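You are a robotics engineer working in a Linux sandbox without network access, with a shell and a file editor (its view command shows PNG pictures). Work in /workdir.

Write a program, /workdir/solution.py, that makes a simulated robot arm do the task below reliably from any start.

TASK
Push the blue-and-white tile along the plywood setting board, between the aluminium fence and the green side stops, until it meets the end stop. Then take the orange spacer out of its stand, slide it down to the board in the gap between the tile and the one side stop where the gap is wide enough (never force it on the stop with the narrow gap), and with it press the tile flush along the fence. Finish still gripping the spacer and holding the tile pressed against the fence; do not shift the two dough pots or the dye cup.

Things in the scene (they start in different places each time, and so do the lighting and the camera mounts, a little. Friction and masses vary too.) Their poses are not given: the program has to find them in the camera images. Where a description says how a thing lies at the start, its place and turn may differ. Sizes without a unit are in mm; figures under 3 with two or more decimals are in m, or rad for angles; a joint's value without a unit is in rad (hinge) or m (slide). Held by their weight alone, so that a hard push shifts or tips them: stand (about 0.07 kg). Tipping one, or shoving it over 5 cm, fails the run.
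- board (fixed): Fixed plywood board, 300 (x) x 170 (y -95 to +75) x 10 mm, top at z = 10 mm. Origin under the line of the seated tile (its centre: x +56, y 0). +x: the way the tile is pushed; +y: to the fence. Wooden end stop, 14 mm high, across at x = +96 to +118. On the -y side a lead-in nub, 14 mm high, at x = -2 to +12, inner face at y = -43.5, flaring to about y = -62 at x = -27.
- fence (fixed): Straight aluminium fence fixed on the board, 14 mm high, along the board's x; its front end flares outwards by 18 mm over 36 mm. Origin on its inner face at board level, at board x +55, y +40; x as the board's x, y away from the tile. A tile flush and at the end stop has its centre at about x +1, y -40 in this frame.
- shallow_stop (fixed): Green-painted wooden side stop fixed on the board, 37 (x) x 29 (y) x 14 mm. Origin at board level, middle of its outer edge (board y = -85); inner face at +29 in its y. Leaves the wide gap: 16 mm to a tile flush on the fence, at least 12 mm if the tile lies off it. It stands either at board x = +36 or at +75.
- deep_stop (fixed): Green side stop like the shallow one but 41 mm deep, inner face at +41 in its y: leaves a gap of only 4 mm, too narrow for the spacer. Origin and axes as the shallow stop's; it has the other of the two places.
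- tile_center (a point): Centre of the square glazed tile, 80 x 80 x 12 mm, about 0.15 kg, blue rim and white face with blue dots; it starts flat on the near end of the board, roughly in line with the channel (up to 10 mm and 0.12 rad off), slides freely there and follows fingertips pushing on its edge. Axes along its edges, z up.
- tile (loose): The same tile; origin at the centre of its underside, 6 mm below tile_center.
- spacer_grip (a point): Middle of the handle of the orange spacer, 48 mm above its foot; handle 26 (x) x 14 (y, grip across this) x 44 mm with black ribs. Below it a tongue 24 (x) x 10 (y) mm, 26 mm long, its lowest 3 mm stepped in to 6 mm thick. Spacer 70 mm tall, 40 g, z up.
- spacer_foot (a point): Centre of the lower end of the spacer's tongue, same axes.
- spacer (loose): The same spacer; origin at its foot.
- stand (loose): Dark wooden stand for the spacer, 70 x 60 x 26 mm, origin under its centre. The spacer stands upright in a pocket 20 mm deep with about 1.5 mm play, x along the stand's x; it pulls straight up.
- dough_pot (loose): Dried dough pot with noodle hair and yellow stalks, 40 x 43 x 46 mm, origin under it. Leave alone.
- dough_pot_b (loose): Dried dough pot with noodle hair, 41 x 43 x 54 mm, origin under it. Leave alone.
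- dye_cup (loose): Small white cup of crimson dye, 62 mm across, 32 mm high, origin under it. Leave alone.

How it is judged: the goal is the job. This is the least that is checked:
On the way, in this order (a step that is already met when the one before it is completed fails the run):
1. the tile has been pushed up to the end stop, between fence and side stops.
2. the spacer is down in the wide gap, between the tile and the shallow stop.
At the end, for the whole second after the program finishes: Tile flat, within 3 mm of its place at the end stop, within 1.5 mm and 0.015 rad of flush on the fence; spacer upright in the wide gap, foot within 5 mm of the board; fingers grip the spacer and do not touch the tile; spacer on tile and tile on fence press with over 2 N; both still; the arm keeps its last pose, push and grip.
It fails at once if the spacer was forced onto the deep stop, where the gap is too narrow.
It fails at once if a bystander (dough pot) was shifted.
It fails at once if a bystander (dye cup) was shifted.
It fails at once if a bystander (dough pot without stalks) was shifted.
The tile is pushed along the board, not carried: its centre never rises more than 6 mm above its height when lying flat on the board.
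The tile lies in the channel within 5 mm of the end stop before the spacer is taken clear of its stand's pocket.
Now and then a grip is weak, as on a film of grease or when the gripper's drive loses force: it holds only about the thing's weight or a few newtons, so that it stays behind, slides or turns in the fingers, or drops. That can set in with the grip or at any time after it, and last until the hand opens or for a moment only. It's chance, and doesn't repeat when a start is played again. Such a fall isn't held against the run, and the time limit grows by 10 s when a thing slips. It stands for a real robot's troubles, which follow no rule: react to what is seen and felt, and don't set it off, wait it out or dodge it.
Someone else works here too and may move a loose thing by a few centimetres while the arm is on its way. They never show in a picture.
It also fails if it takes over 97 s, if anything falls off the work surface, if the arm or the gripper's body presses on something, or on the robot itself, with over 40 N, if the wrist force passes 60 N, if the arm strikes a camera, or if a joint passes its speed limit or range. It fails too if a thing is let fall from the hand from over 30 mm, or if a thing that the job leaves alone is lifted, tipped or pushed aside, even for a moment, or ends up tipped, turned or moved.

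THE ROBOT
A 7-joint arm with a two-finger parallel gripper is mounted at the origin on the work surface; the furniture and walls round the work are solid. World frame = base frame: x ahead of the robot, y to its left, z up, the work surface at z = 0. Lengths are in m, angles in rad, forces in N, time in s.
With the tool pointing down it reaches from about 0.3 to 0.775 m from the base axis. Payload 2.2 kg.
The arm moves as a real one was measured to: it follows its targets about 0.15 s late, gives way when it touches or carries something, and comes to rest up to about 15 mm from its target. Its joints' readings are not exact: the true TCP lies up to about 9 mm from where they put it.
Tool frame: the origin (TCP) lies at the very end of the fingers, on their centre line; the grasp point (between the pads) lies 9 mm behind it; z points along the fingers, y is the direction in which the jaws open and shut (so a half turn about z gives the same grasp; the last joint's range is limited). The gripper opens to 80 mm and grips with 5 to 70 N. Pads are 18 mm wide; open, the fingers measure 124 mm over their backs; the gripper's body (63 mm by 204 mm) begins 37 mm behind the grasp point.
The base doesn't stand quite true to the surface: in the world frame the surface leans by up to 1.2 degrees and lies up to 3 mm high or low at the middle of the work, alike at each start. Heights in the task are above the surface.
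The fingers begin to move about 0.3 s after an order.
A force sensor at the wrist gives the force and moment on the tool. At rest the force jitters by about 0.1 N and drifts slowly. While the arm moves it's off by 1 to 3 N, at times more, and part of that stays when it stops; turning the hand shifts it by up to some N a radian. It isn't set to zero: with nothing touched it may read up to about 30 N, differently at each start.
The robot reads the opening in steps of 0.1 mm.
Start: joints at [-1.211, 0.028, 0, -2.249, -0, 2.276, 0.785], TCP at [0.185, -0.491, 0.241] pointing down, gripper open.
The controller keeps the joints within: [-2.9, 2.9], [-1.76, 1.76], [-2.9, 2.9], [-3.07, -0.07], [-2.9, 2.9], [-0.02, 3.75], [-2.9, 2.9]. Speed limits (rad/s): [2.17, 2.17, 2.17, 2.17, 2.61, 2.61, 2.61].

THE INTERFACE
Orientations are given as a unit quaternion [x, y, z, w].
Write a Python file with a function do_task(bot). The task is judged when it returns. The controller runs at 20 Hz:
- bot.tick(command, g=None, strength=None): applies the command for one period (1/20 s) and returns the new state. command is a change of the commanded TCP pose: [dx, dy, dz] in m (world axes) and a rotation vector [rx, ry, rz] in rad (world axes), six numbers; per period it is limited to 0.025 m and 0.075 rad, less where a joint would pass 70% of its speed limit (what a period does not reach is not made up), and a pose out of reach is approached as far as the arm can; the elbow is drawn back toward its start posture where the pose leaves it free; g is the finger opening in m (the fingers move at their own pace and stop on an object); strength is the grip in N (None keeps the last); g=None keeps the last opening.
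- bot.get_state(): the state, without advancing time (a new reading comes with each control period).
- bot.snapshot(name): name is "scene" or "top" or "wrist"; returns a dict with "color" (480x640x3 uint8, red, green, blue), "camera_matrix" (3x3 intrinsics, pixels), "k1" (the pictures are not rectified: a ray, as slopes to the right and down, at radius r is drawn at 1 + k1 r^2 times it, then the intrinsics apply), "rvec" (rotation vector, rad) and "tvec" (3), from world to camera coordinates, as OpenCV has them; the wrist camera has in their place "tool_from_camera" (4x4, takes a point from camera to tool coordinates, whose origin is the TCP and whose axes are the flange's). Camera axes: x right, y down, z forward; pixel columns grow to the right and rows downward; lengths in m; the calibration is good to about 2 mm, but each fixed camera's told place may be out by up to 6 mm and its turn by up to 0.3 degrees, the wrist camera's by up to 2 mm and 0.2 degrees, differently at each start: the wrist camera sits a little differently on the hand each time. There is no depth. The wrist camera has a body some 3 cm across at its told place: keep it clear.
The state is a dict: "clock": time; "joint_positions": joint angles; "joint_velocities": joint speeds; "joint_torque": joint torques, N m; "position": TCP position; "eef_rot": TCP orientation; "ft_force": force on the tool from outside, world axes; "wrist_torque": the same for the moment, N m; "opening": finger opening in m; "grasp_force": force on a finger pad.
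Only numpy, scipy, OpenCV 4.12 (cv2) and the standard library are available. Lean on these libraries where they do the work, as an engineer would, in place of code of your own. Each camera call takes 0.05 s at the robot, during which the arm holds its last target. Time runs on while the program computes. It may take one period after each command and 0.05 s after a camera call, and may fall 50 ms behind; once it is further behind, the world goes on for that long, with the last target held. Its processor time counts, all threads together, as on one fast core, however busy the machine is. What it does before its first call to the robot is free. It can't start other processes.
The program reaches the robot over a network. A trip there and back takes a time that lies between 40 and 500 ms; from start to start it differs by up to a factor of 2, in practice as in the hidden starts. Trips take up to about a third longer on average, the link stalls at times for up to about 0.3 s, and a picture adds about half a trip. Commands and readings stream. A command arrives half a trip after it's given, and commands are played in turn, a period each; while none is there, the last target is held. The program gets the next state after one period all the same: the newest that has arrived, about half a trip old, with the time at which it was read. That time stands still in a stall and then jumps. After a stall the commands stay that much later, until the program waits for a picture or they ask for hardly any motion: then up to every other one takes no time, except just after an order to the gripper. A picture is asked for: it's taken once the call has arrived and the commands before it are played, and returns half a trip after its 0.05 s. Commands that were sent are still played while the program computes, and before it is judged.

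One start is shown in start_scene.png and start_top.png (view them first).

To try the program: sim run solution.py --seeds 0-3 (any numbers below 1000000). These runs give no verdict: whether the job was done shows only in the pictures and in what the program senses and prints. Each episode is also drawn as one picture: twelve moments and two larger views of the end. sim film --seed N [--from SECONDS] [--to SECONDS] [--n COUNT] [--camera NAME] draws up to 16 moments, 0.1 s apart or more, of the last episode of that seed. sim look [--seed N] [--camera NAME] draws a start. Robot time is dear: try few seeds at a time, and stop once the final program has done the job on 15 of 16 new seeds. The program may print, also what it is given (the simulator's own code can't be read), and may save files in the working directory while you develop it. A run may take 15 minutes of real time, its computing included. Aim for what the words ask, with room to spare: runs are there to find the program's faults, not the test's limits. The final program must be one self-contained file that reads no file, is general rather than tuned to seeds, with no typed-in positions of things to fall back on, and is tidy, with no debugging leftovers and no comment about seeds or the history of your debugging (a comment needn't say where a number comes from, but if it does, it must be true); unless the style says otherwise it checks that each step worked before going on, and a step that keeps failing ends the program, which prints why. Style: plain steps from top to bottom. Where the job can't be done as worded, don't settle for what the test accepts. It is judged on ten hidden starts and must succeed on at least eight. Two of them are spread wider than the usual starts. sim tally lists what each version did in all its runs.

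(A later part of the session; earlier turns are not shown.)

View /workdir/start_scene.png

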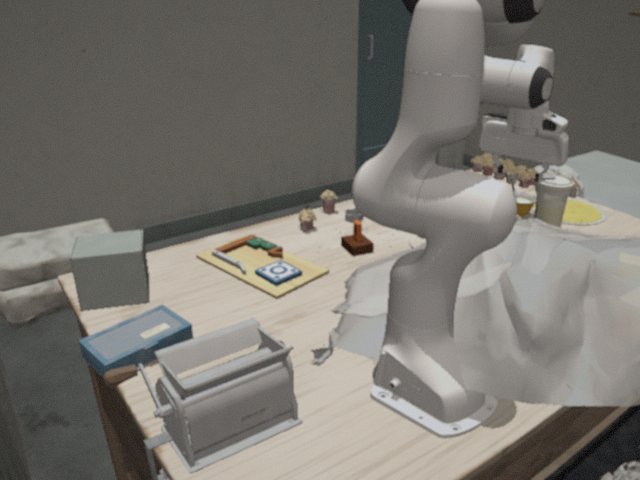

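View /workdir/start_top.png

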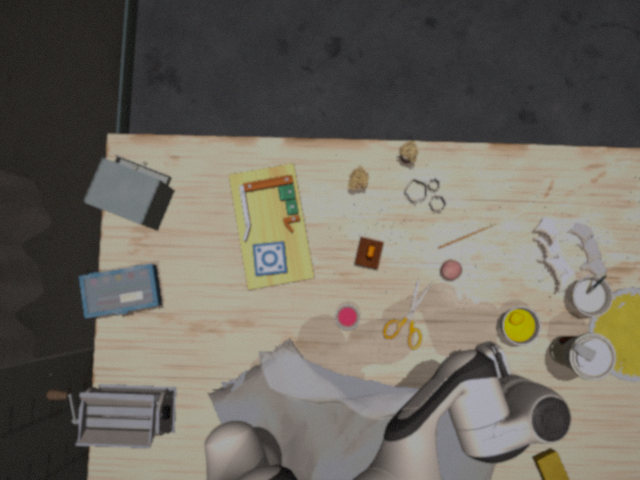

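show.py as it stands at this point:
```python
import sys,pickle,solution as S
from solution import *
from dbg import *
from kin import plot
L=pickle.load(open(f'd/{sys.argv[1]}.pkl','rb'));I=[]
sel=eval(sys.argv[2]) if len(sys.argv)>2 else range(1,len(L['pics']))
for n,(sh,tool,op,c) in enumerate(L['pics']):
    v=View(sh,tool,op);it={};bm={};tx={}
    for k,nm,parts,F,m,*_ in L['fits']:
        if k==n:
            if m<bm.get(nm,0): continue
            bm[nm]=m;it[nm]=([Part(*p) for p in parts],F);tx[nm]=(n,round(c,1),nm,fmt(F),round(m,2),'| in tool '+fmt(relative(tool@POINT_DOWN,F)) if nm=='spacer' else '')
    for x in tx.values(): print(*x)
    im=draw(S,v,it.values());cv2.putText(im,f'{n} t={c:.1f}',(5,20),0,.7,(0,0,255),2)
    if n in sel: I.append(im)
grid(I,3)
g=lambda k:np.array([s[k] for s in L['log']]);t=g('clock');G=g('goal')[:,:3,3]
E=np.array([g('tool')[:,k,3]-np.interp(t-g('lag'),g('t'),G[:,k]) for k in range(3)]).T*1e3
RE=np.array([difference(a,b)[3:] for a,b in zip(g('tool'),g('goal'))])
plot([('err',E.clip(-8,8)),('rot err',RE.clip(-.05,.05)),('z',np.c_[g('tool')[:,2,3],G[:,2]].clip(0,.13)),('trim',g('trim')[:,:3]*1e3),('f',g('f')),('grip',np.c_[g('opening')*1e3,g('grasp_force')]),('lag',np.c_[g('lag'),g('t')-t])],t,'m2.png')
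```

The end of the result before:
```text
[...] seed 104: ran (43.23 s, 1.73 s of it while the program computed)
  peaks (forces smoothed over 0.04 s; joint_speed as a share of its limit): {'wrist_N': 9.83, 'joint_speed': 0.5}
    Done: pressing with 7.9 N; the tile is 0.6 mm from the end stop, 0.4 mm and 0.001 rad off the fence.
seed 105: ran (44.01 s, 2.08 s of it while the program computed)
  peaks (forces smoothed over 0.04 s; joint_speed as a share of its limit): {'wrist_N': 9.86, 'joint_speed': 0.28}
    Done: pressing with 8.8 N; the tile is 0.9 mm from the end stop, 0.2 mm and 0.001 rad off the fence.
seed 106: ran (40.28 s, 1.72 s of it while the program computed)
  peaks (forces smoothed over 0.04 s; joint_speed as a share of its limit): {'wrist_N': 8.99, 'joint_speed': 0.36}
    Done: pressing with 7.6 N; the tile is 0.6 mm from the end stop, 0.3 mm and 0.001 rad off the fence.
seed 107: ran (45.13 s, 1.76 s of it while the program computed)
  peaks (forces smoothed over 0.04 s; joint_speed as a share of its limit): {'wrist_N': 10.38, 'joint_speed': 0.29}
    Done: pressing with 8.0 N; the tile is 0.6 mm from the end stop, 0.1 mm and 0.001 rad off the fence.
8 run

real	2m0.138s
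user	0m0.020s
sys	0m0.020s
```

```bash
cd /workdir; sim run solution.py --seeds 108-115 | grep -v -e drawn -e printed:; python3 -c "
import cv2,glob,numpy as np
I=[cv2.imread(glob.glob(f'pics/film_*_{s}.png')[0])[675:] for s in range(100,116)]
for k,fn in ((0,'a.png'),(8,'b.png')): cv2.imwrite(fn,cv2.resize(np.vstack([np.hstack(I[i:i+2]) for i in range(k,k+8,2)]),None,fx=.8,fy=.8))"
```

View /workdir/a.png

View /workdir/b.png

```text
seed 108: ran (45.22 s, 2.14 s of it while the program computed)
  peaks (forces smoothed over 0.04 s; joint_speed as a share of its limit): {'wrist_N': 10.29, 'joint_speed': 0.3}
    Done: pressing with 8.0 N; the tile is 0.6 mm from the end stop, 0.1 mm and 0.001 rad off the fence.
seed 109: ran (45.13 s, 2.22 s of it while the program computed)
  peaks (forces smoothed over 0.04 s; joint_speed as a share of its limit): {'wrist_N': 9.99, 'joint_speed': 0.47}
    Done: pressing with 7.9 N; the tile is 0.6 mm from the end stop, 0.3 mm and 0.001 rad off the fence.
seed 110: ran (6.56 s, 0.82 s of it while the program computed)
  peaks (forces smoothed over 0.04 s; joint_speed as a share of its limit): {'wrist_N': 0.94, 'joint_speed': 0.3}
    Stopped: the tile is not in the wrist picture
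seed 111: ran (42.77 s, 1.86 s of it while the program computed)
  peaks (forces smoothed over 0.04 s; joint_speed as a share of its limit): {'wrist_N': 9.23, 'joint_speed': 0.38}
    Done: pressing with 7.8 N; the tile is 0.4 mm from the end stop, 0.4 mm and 0.000 rad off the fence.
seed 112: ran (42.94 s, 1.69 s of it while the program computed)
  peaks (forces smoothed over 0.04 s; joint_speed as a share of its limit): {'wrist_N': 10.0, 'joint_speed': 0.34}
    Done: pressing with 8.2 N; the tile is 0.7 mm from the end stop, 0.2 mm and 0.001 rad off the fence.
seed 113: ran (43.79 s, 1.86 s of it while the program computed)
  peaks (forces smoothed over 0.04 s; joint_speed as a share of its limit): {'wrist_N': 9.1, 'joint_speed': 0.28}
    Done: pressing with 7.8 N; the tile is 0.6 mm from the end stop, 0.0 mm and 0.002 rad off the fence.
seed 114: ran (41.7 s, 1.71 s of it while the program computed)
  peaks (forces smoothed over 0.04 s; joint_speed as a share of its limit): {'wrist_N': 9.62, 'joint_speed': 0.29}
    Done: pressing with 7.8 N; the tile is 0.6 mm from the end stop, 0.1 mm and 0.000 rad off the fence.
seed 115: ran (42.1 s, 1.77 s of it while the program computed)
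  peaks (forces smoothed over 0.04 s; joint_speed as a share of its limit): {'wrist_N': 8.84, 'joint_speed': 0.4}
    Done: pressing with 7.8 N; the tile is 0.7 mm from the end stop, 0.5 mm and 0.003 rad off the fence.
8 run
```

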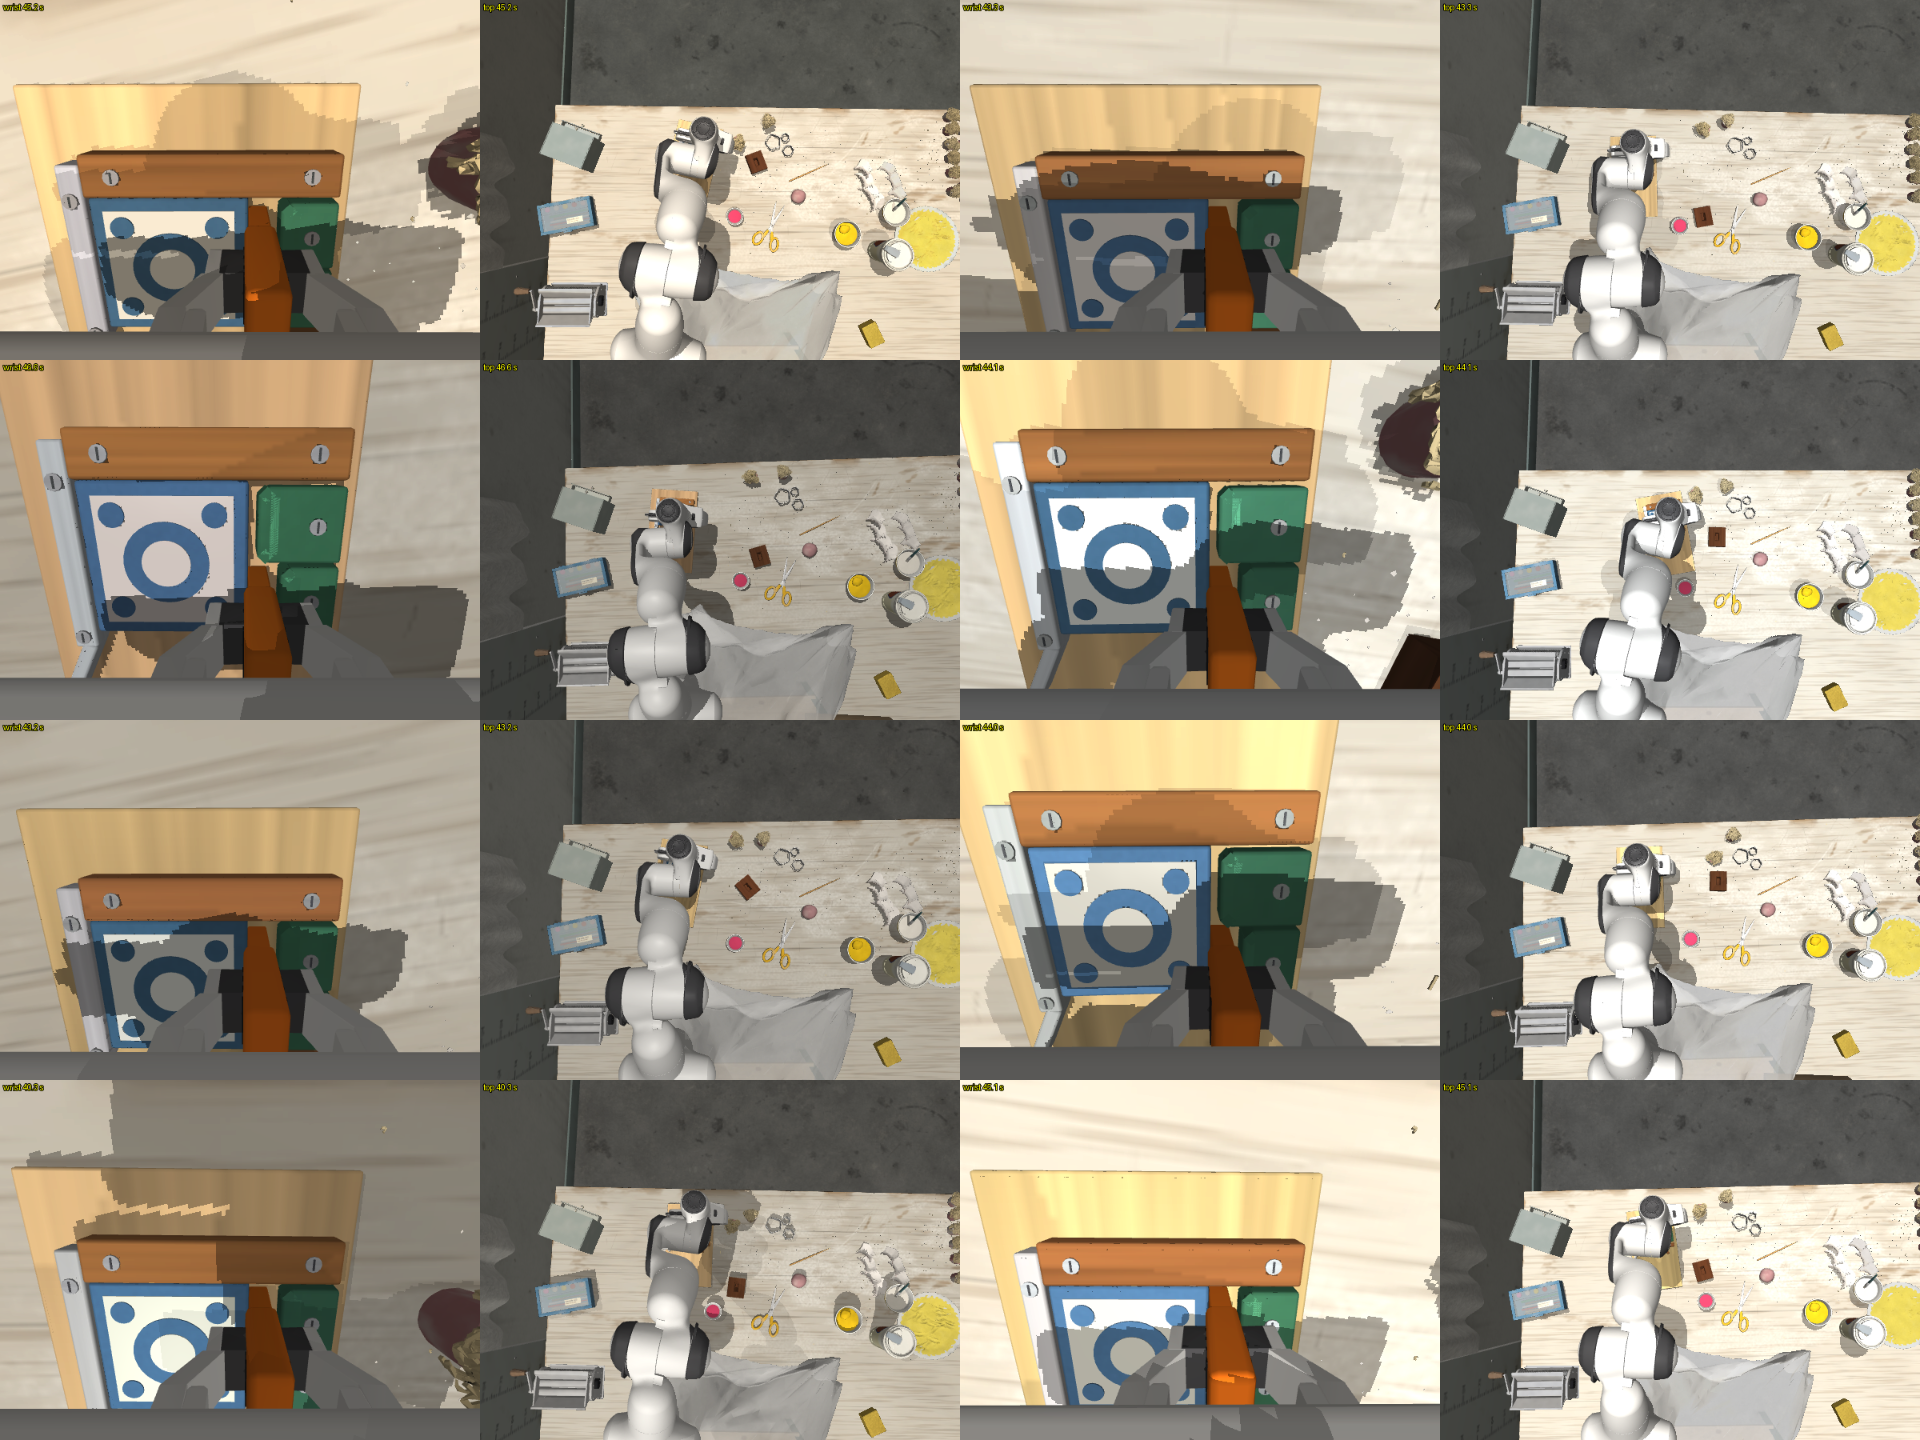

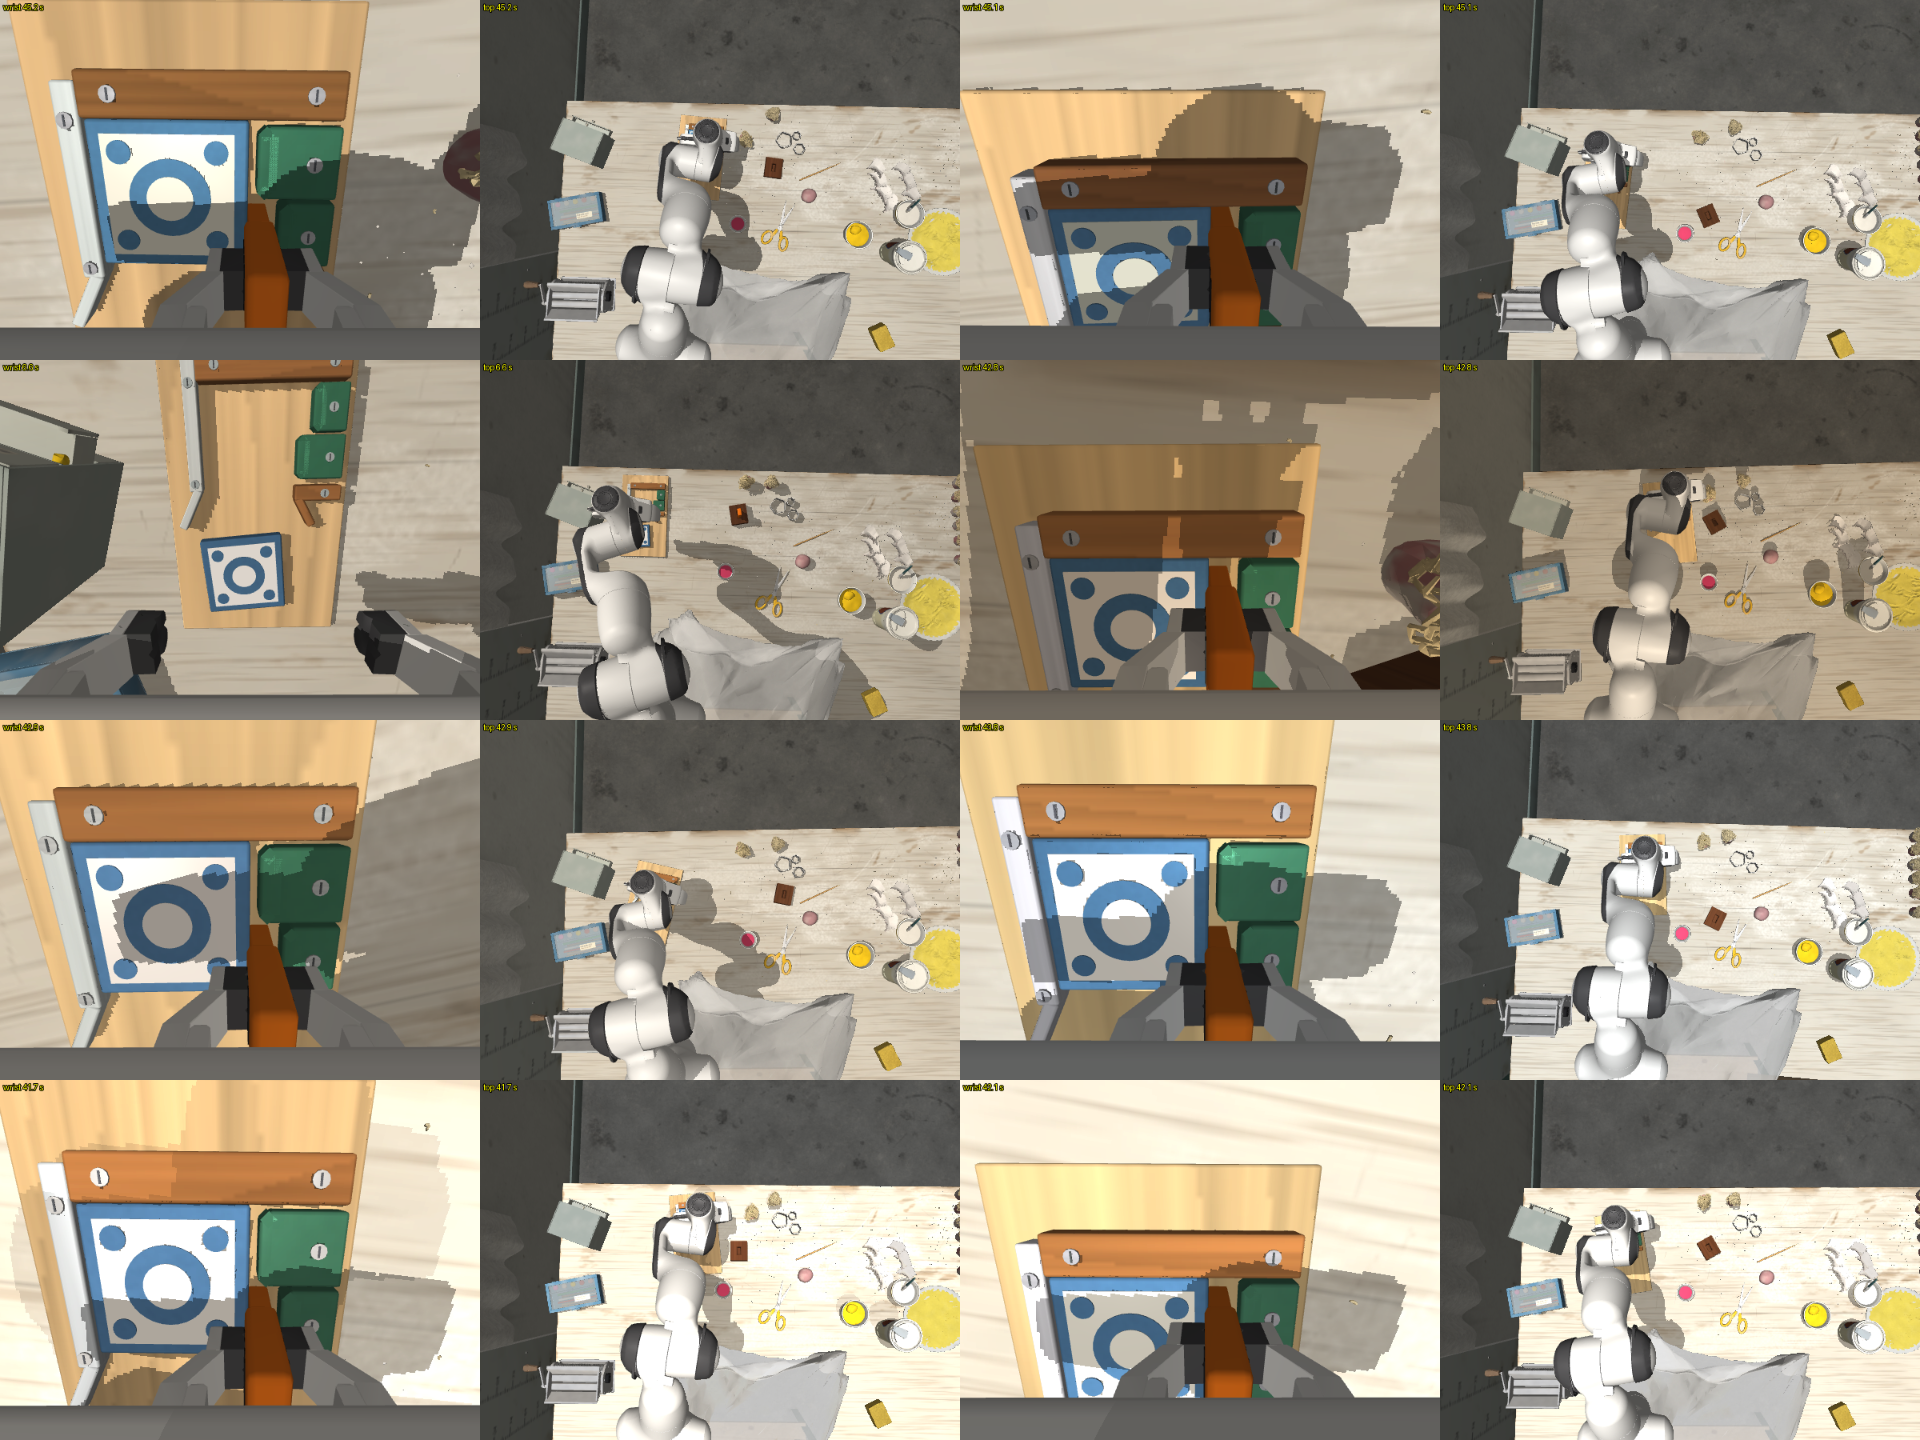

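```bash
cd /workdir; cp solution.py v1.py; sim run dev.py --seeds 108-110 | cut -c1-190 | grep -v -e drawn -e printed: | tee out.txt; set -- $(grep -o 'LOG r[0-9]*' out.txt | cut -c5-); python3 show.py $3 "[0,1]"; cp m.png a.png;  python3 show.py $1 "[7,8,9]" >/dev/null; cp m.png b.png; python3 show.py $2 "[7,8,9]" > /dev/null; python3 -c "
import cv2,numpy as np
cv2.imwrite('m.png',np.vstack([cv2.imread(f) for f in ('a.png','b.png','m.png')]))"
```

View /workdir/m.png

```text
seed 108: ran (45.33 s, 1.74 s of it while the program computed)
  peaks (forces smoothed over 0.04 s; joint_speed as a share of its limit): {'wrist_N': 10.33, 'joint_speed': 0.3}
    4.9 look_at_board tile [ -86.9    4.2 -102.8] 
    21.4 look_at_board tile [56.  -0.7  0.2] 
    31.9 take_spacer tile [56.  -0.7  0.2]  held [-0.2  0.2  0.5] [-0.02   0.035  0.   ] g 13.7 60
    35.5 look_at_gap tile [55.4 -0.6 -0.4] gap [ 2.8 -0.6 21.2] [ 0.017 -0.004  0.001] F [-0.1 -0.3  0.4] held [-0.2  0.2  0.4] [-0.02   0.032  0.   ] g 13.7 60
    39.0 look_at_gap tile [55.5 -0.8 -0.2] gap [ 3.  -1.3  0.4] [ 0.019 -0.026  0.002] F [-1.   0.3  5.4] held [-0.5  0.1 -0.8] [-0.015  0.007  0.001] g 13.7 60
    43.3 look_at_gap tile [55.4 -0.1 -1.1] gap [2.8 2.3 1.7] [-0.001 -0.002  0.012] F [-1.4 -7.8  2.2] held [-0.3  0.1  0.3] [-0.025  0.032  0.   ] g 13.7 60
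    Done: pressing with 8.0 N; the tile is 0.6 mm from the end stop, 0.1 mm and 0.001 rad off the fence.
    LOG r1924869 lag 0.51 yawerr 0.02
seed 109: ran (45.13 s, 2.12 s of it while the program computed)
  peaks (forces smoothed over 0.04 s; joint_speed as a share of its limit): {'wrist_N': 9.96, 'joint_speed': 0.47}
    5.1 look_at_board tile [-88.9  -0.9  11.4] 
    20.9 look_at_board tile [56.  -0.6 -0.1] 
      stand shift [10.  3.  8. -5. -1. -7.] True
    31.1 take_spacer tile [56.  -0.6 -0.1]  held [-4.3 -3.  -6.3] [ 0.03  -0.029 -0.001] g 13.7 60
    35.2 look_at_gap tile [55.5 -0.8  0.2] gap [ 2.9  0.  21.4] [0.004 0.008 0.002] F [ 0.1 -0.9  0.3] held [-4.4 -3.2 -6.2] [ 0.025 -0.024  0.001] g 13.7 60
    38.9 look_at_gap tile [55.7 -1.1 -3. ] gap [ 2.2 -0.7 -5. ] [ 0.004  0.017 -0.003] F [-0.8 -0.1  2.9] held [-4.3 -3.2 -6.1] [ 0.025 -0.018  0.003] g 13.7 60
    43.2 look_at_gap tile [55.4 -0.3  1.3] gap [ 2.2  1.6 -2.5] [-0.017  0.049  0.004] F [-0.8 -7.8  1.4] held [-3.2 -2.9 -3.8] [0.01  0.017 0.005] g 13.7 60
    Done: pressing with 8.1 N; the tile is 0.6 mm from the end stop, 0.3 mm and 0.001 rad off the fence.
    LOG r1924979 lag 0.49 yawerr 0.021
seed 110: ran (48.71 s, 2.12 s of it while the program computed)
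  peaks (forces smoothed over 0.04 s; joint_speed as a share of its limit): {'wrist_N': 8.9, 'joint_speed': 0.32}
    5.0 look_at_board tile [-66.4   1.7  94.2] 
    9.8 look_at_board tile [-78.    3.8  79.9] 
    24.3 look_at_board tile [56.2 -0.1 -0.3] 
      stand shift [16. -4.  6. -4.  0. 10.] True
    33.9 take_spacer tile [56.2 -0.1 -0.3]  held [-2.3 -0.3  0. ] [0.001 0.022 0.003] g 13.7 60
    37.3 look_at_gap tile [55.6 -0.2  0. ] gap [ 3.4  1.2 22.3] [0.009 0.006 0.004] F [-0.3 -0.4 -0. ] held [-2.1 -0.4  0.3] [-0.001  0.027  0.007] g 13.7 60
    39.5 look_at_gap tile [55.6 -0.3  0.1] gap [ 0.9 -0.2 20.4] [0.002 0.002 0.003] F [-0.6 -0.6  0.1] held [-1.9 -0.4  0.7] [-0.003  0.028  0.01 ] g 13.7 60
    42.8 look_at_gap tile [55.7 -0.5 -0.4] gap [-0.4 -0.7  0. ] [0.003 0.007 0.004] F [-1.4 -0.2  5.1] held [-1.7 -0.4  1.1] [-0.004  0.033  0.012] g 13.7 60
    46.8 look_at_gap tile [55.6 -0.5  0.4] gap [1.3 2.2 1.1] [-0.008  0.006  0.003] F [-0.8 -7.3  2.7] held [-1.1 -0.2  2. ] [-0.01   0.036  0.013] g 13.7 60
    Done: pressing with 7.3 N; the tile is 0.4 mm from the end stop, 0.5 mm and 0.000 rad off the fence.
    LOG r1925294 lag 0.37 yawerr 0.007
3 run
0 0.3 board [577.  132.6  10. ] [ 0.     0.    -0.001] 0.94 
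0 0.3 stand [ 590.1 -222.9    0. ] [0.    0.    0.185] 1.0 
1 5.0 board [583.1 135.2   8.1] [ 0.006 -0.086  0.006] 0.47 
1 5.0 tile [516.8 136.5   3.3] [-0.002 -0.086  0.1  ] 0.46 
2 7.5 board [591.7 136.7  22.8] [ 0.007 -0.082  0.013] 0.65 
2 7.5 tile [517.5 141.2  14.8] [-0.    -0.082  0.098] 0.66 
3 9.8 board [597.2 134.3  13.6] [-0.01  -0.004  0.017] 0.95 
3 9.8 tile [519.2 136.7  12.6] [-0.011 -0.003  0.097] 1.0 
4 12.1 board [595.1 138.1  14.7] [-0.007 -0.004  0.022] 0.97 
4 12.1 tile [517.7 140.5  13.8] [-0.007 -0.003  0.1  ] 0.97 
5 16.2 tile [544.6 135.6  13.8] [-0.007 -0.004  0.027] 0.89 
6 24.3 board [597.3 133.8  13.3] [-0.009 -0.003  0.016] 0.94 
6 24.3 tile [653.5 134.6  13.3] [-0.009 -0.003  0.016] 1.0 
7 27.2 stand [ 605.8 -226.7    6.1] [-0.004  0.001  0.195] 10 
7 27.2 spacer [ 605.9 -226.8   12.1] [-0.02   0.008  0.196] 10 | in tool [  20.4   -5.7 -114.1] [-0.016  0.009  0.015]
8 29.1 stand [ 605.4 -226.4    5.9] [-0.011  0.003  0.196] 10 
8 29.1 spacer [ 605.5 -226.1   11.9] [-0.017  0.012  0.197] 10 | in tool [  4.5  -0.8 -83. ] [-0.023  0.014  0.003]
9 33.0 spacer [ 603.9 -226.4   23.9] [0.003 0.019 0.202] 10 | in tool [ -3.3  -0.3 -35. ] [0.001 0.022 0.003]
10 37.3 spacer [673.2  87.2  35.4] [-0.009  0.001  0.021] 10 | in tool [ -3.3  -0.5 -34.7] [-0.001  0.027  0.007]
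10 37.3 board [594.1 132.4  11.9] [-0.018 -0.005  0.018] 0.78 
10 37.3 tile [649.7 133.1  11.8] [-0.018 -0.005  0.018] 0.88 
11 39.5 spacer [670.6  86.1  34.1] [-0.021 -0.004  0.022] 10 | in tool [ -3.2  -0.5 -34.3] [-0.003  0.028  0.01 ]
11 39.5 board [594.  132.5  12.1] [-0.023 -0.006  0.019] 0.82 
11 39.5 tile [649.6 133.2  12.1] [-0.023 -0.006  0.019] 0.87 
12 42.8 spacer [669.3  85.3  13.6] [-0.022  0.001  0.024] 10 | in tool [ -3.2  -0.5 -33.9] [-0.004  0.033  0.012]
12 42.8 board [593.8 132.8  11.9] [-0.024 -0.007  0.02 ] 0.8 
12 42.8 tile [649.5 133.4  12.2] [-0.024 -0.007  0.02 ] 0.79 
13 46.8 spacer [671.   88.8  14.6] [-0.032  0.001  0.023] 10 | in tool [ -2.7  -0.7 -33. ] [-0.01   0.036  0.013]
13 46.8 board [593.7 133.2  12. ] [-0.024 -0.006  0.021] 0.8 
13 46.8 tile [649.3 133.8  12.1] [-0.024 -0.006  0.021] 0.79
```

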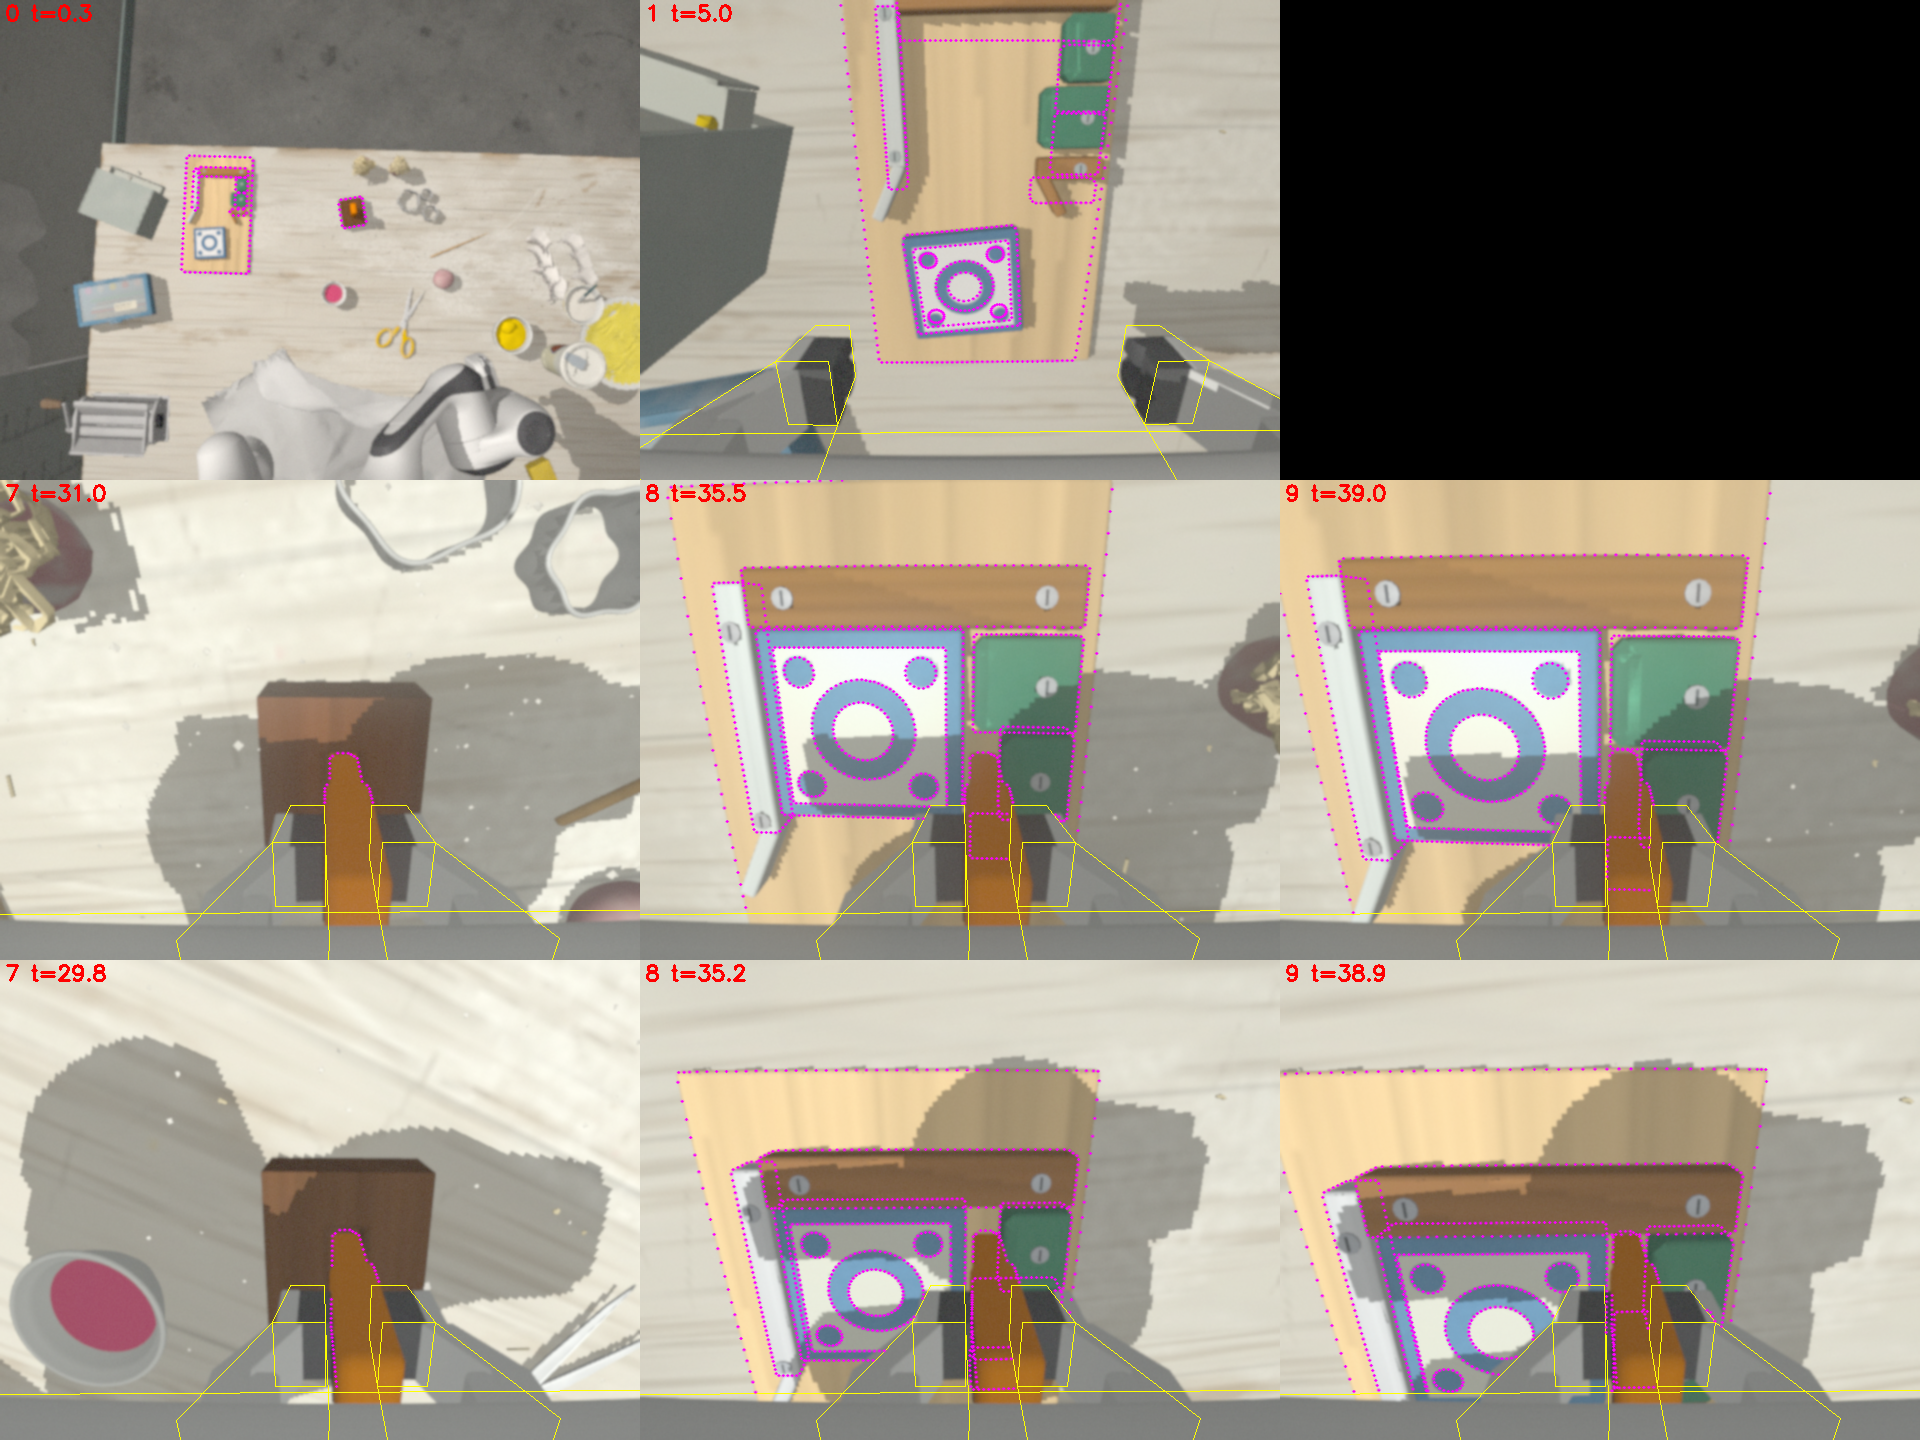

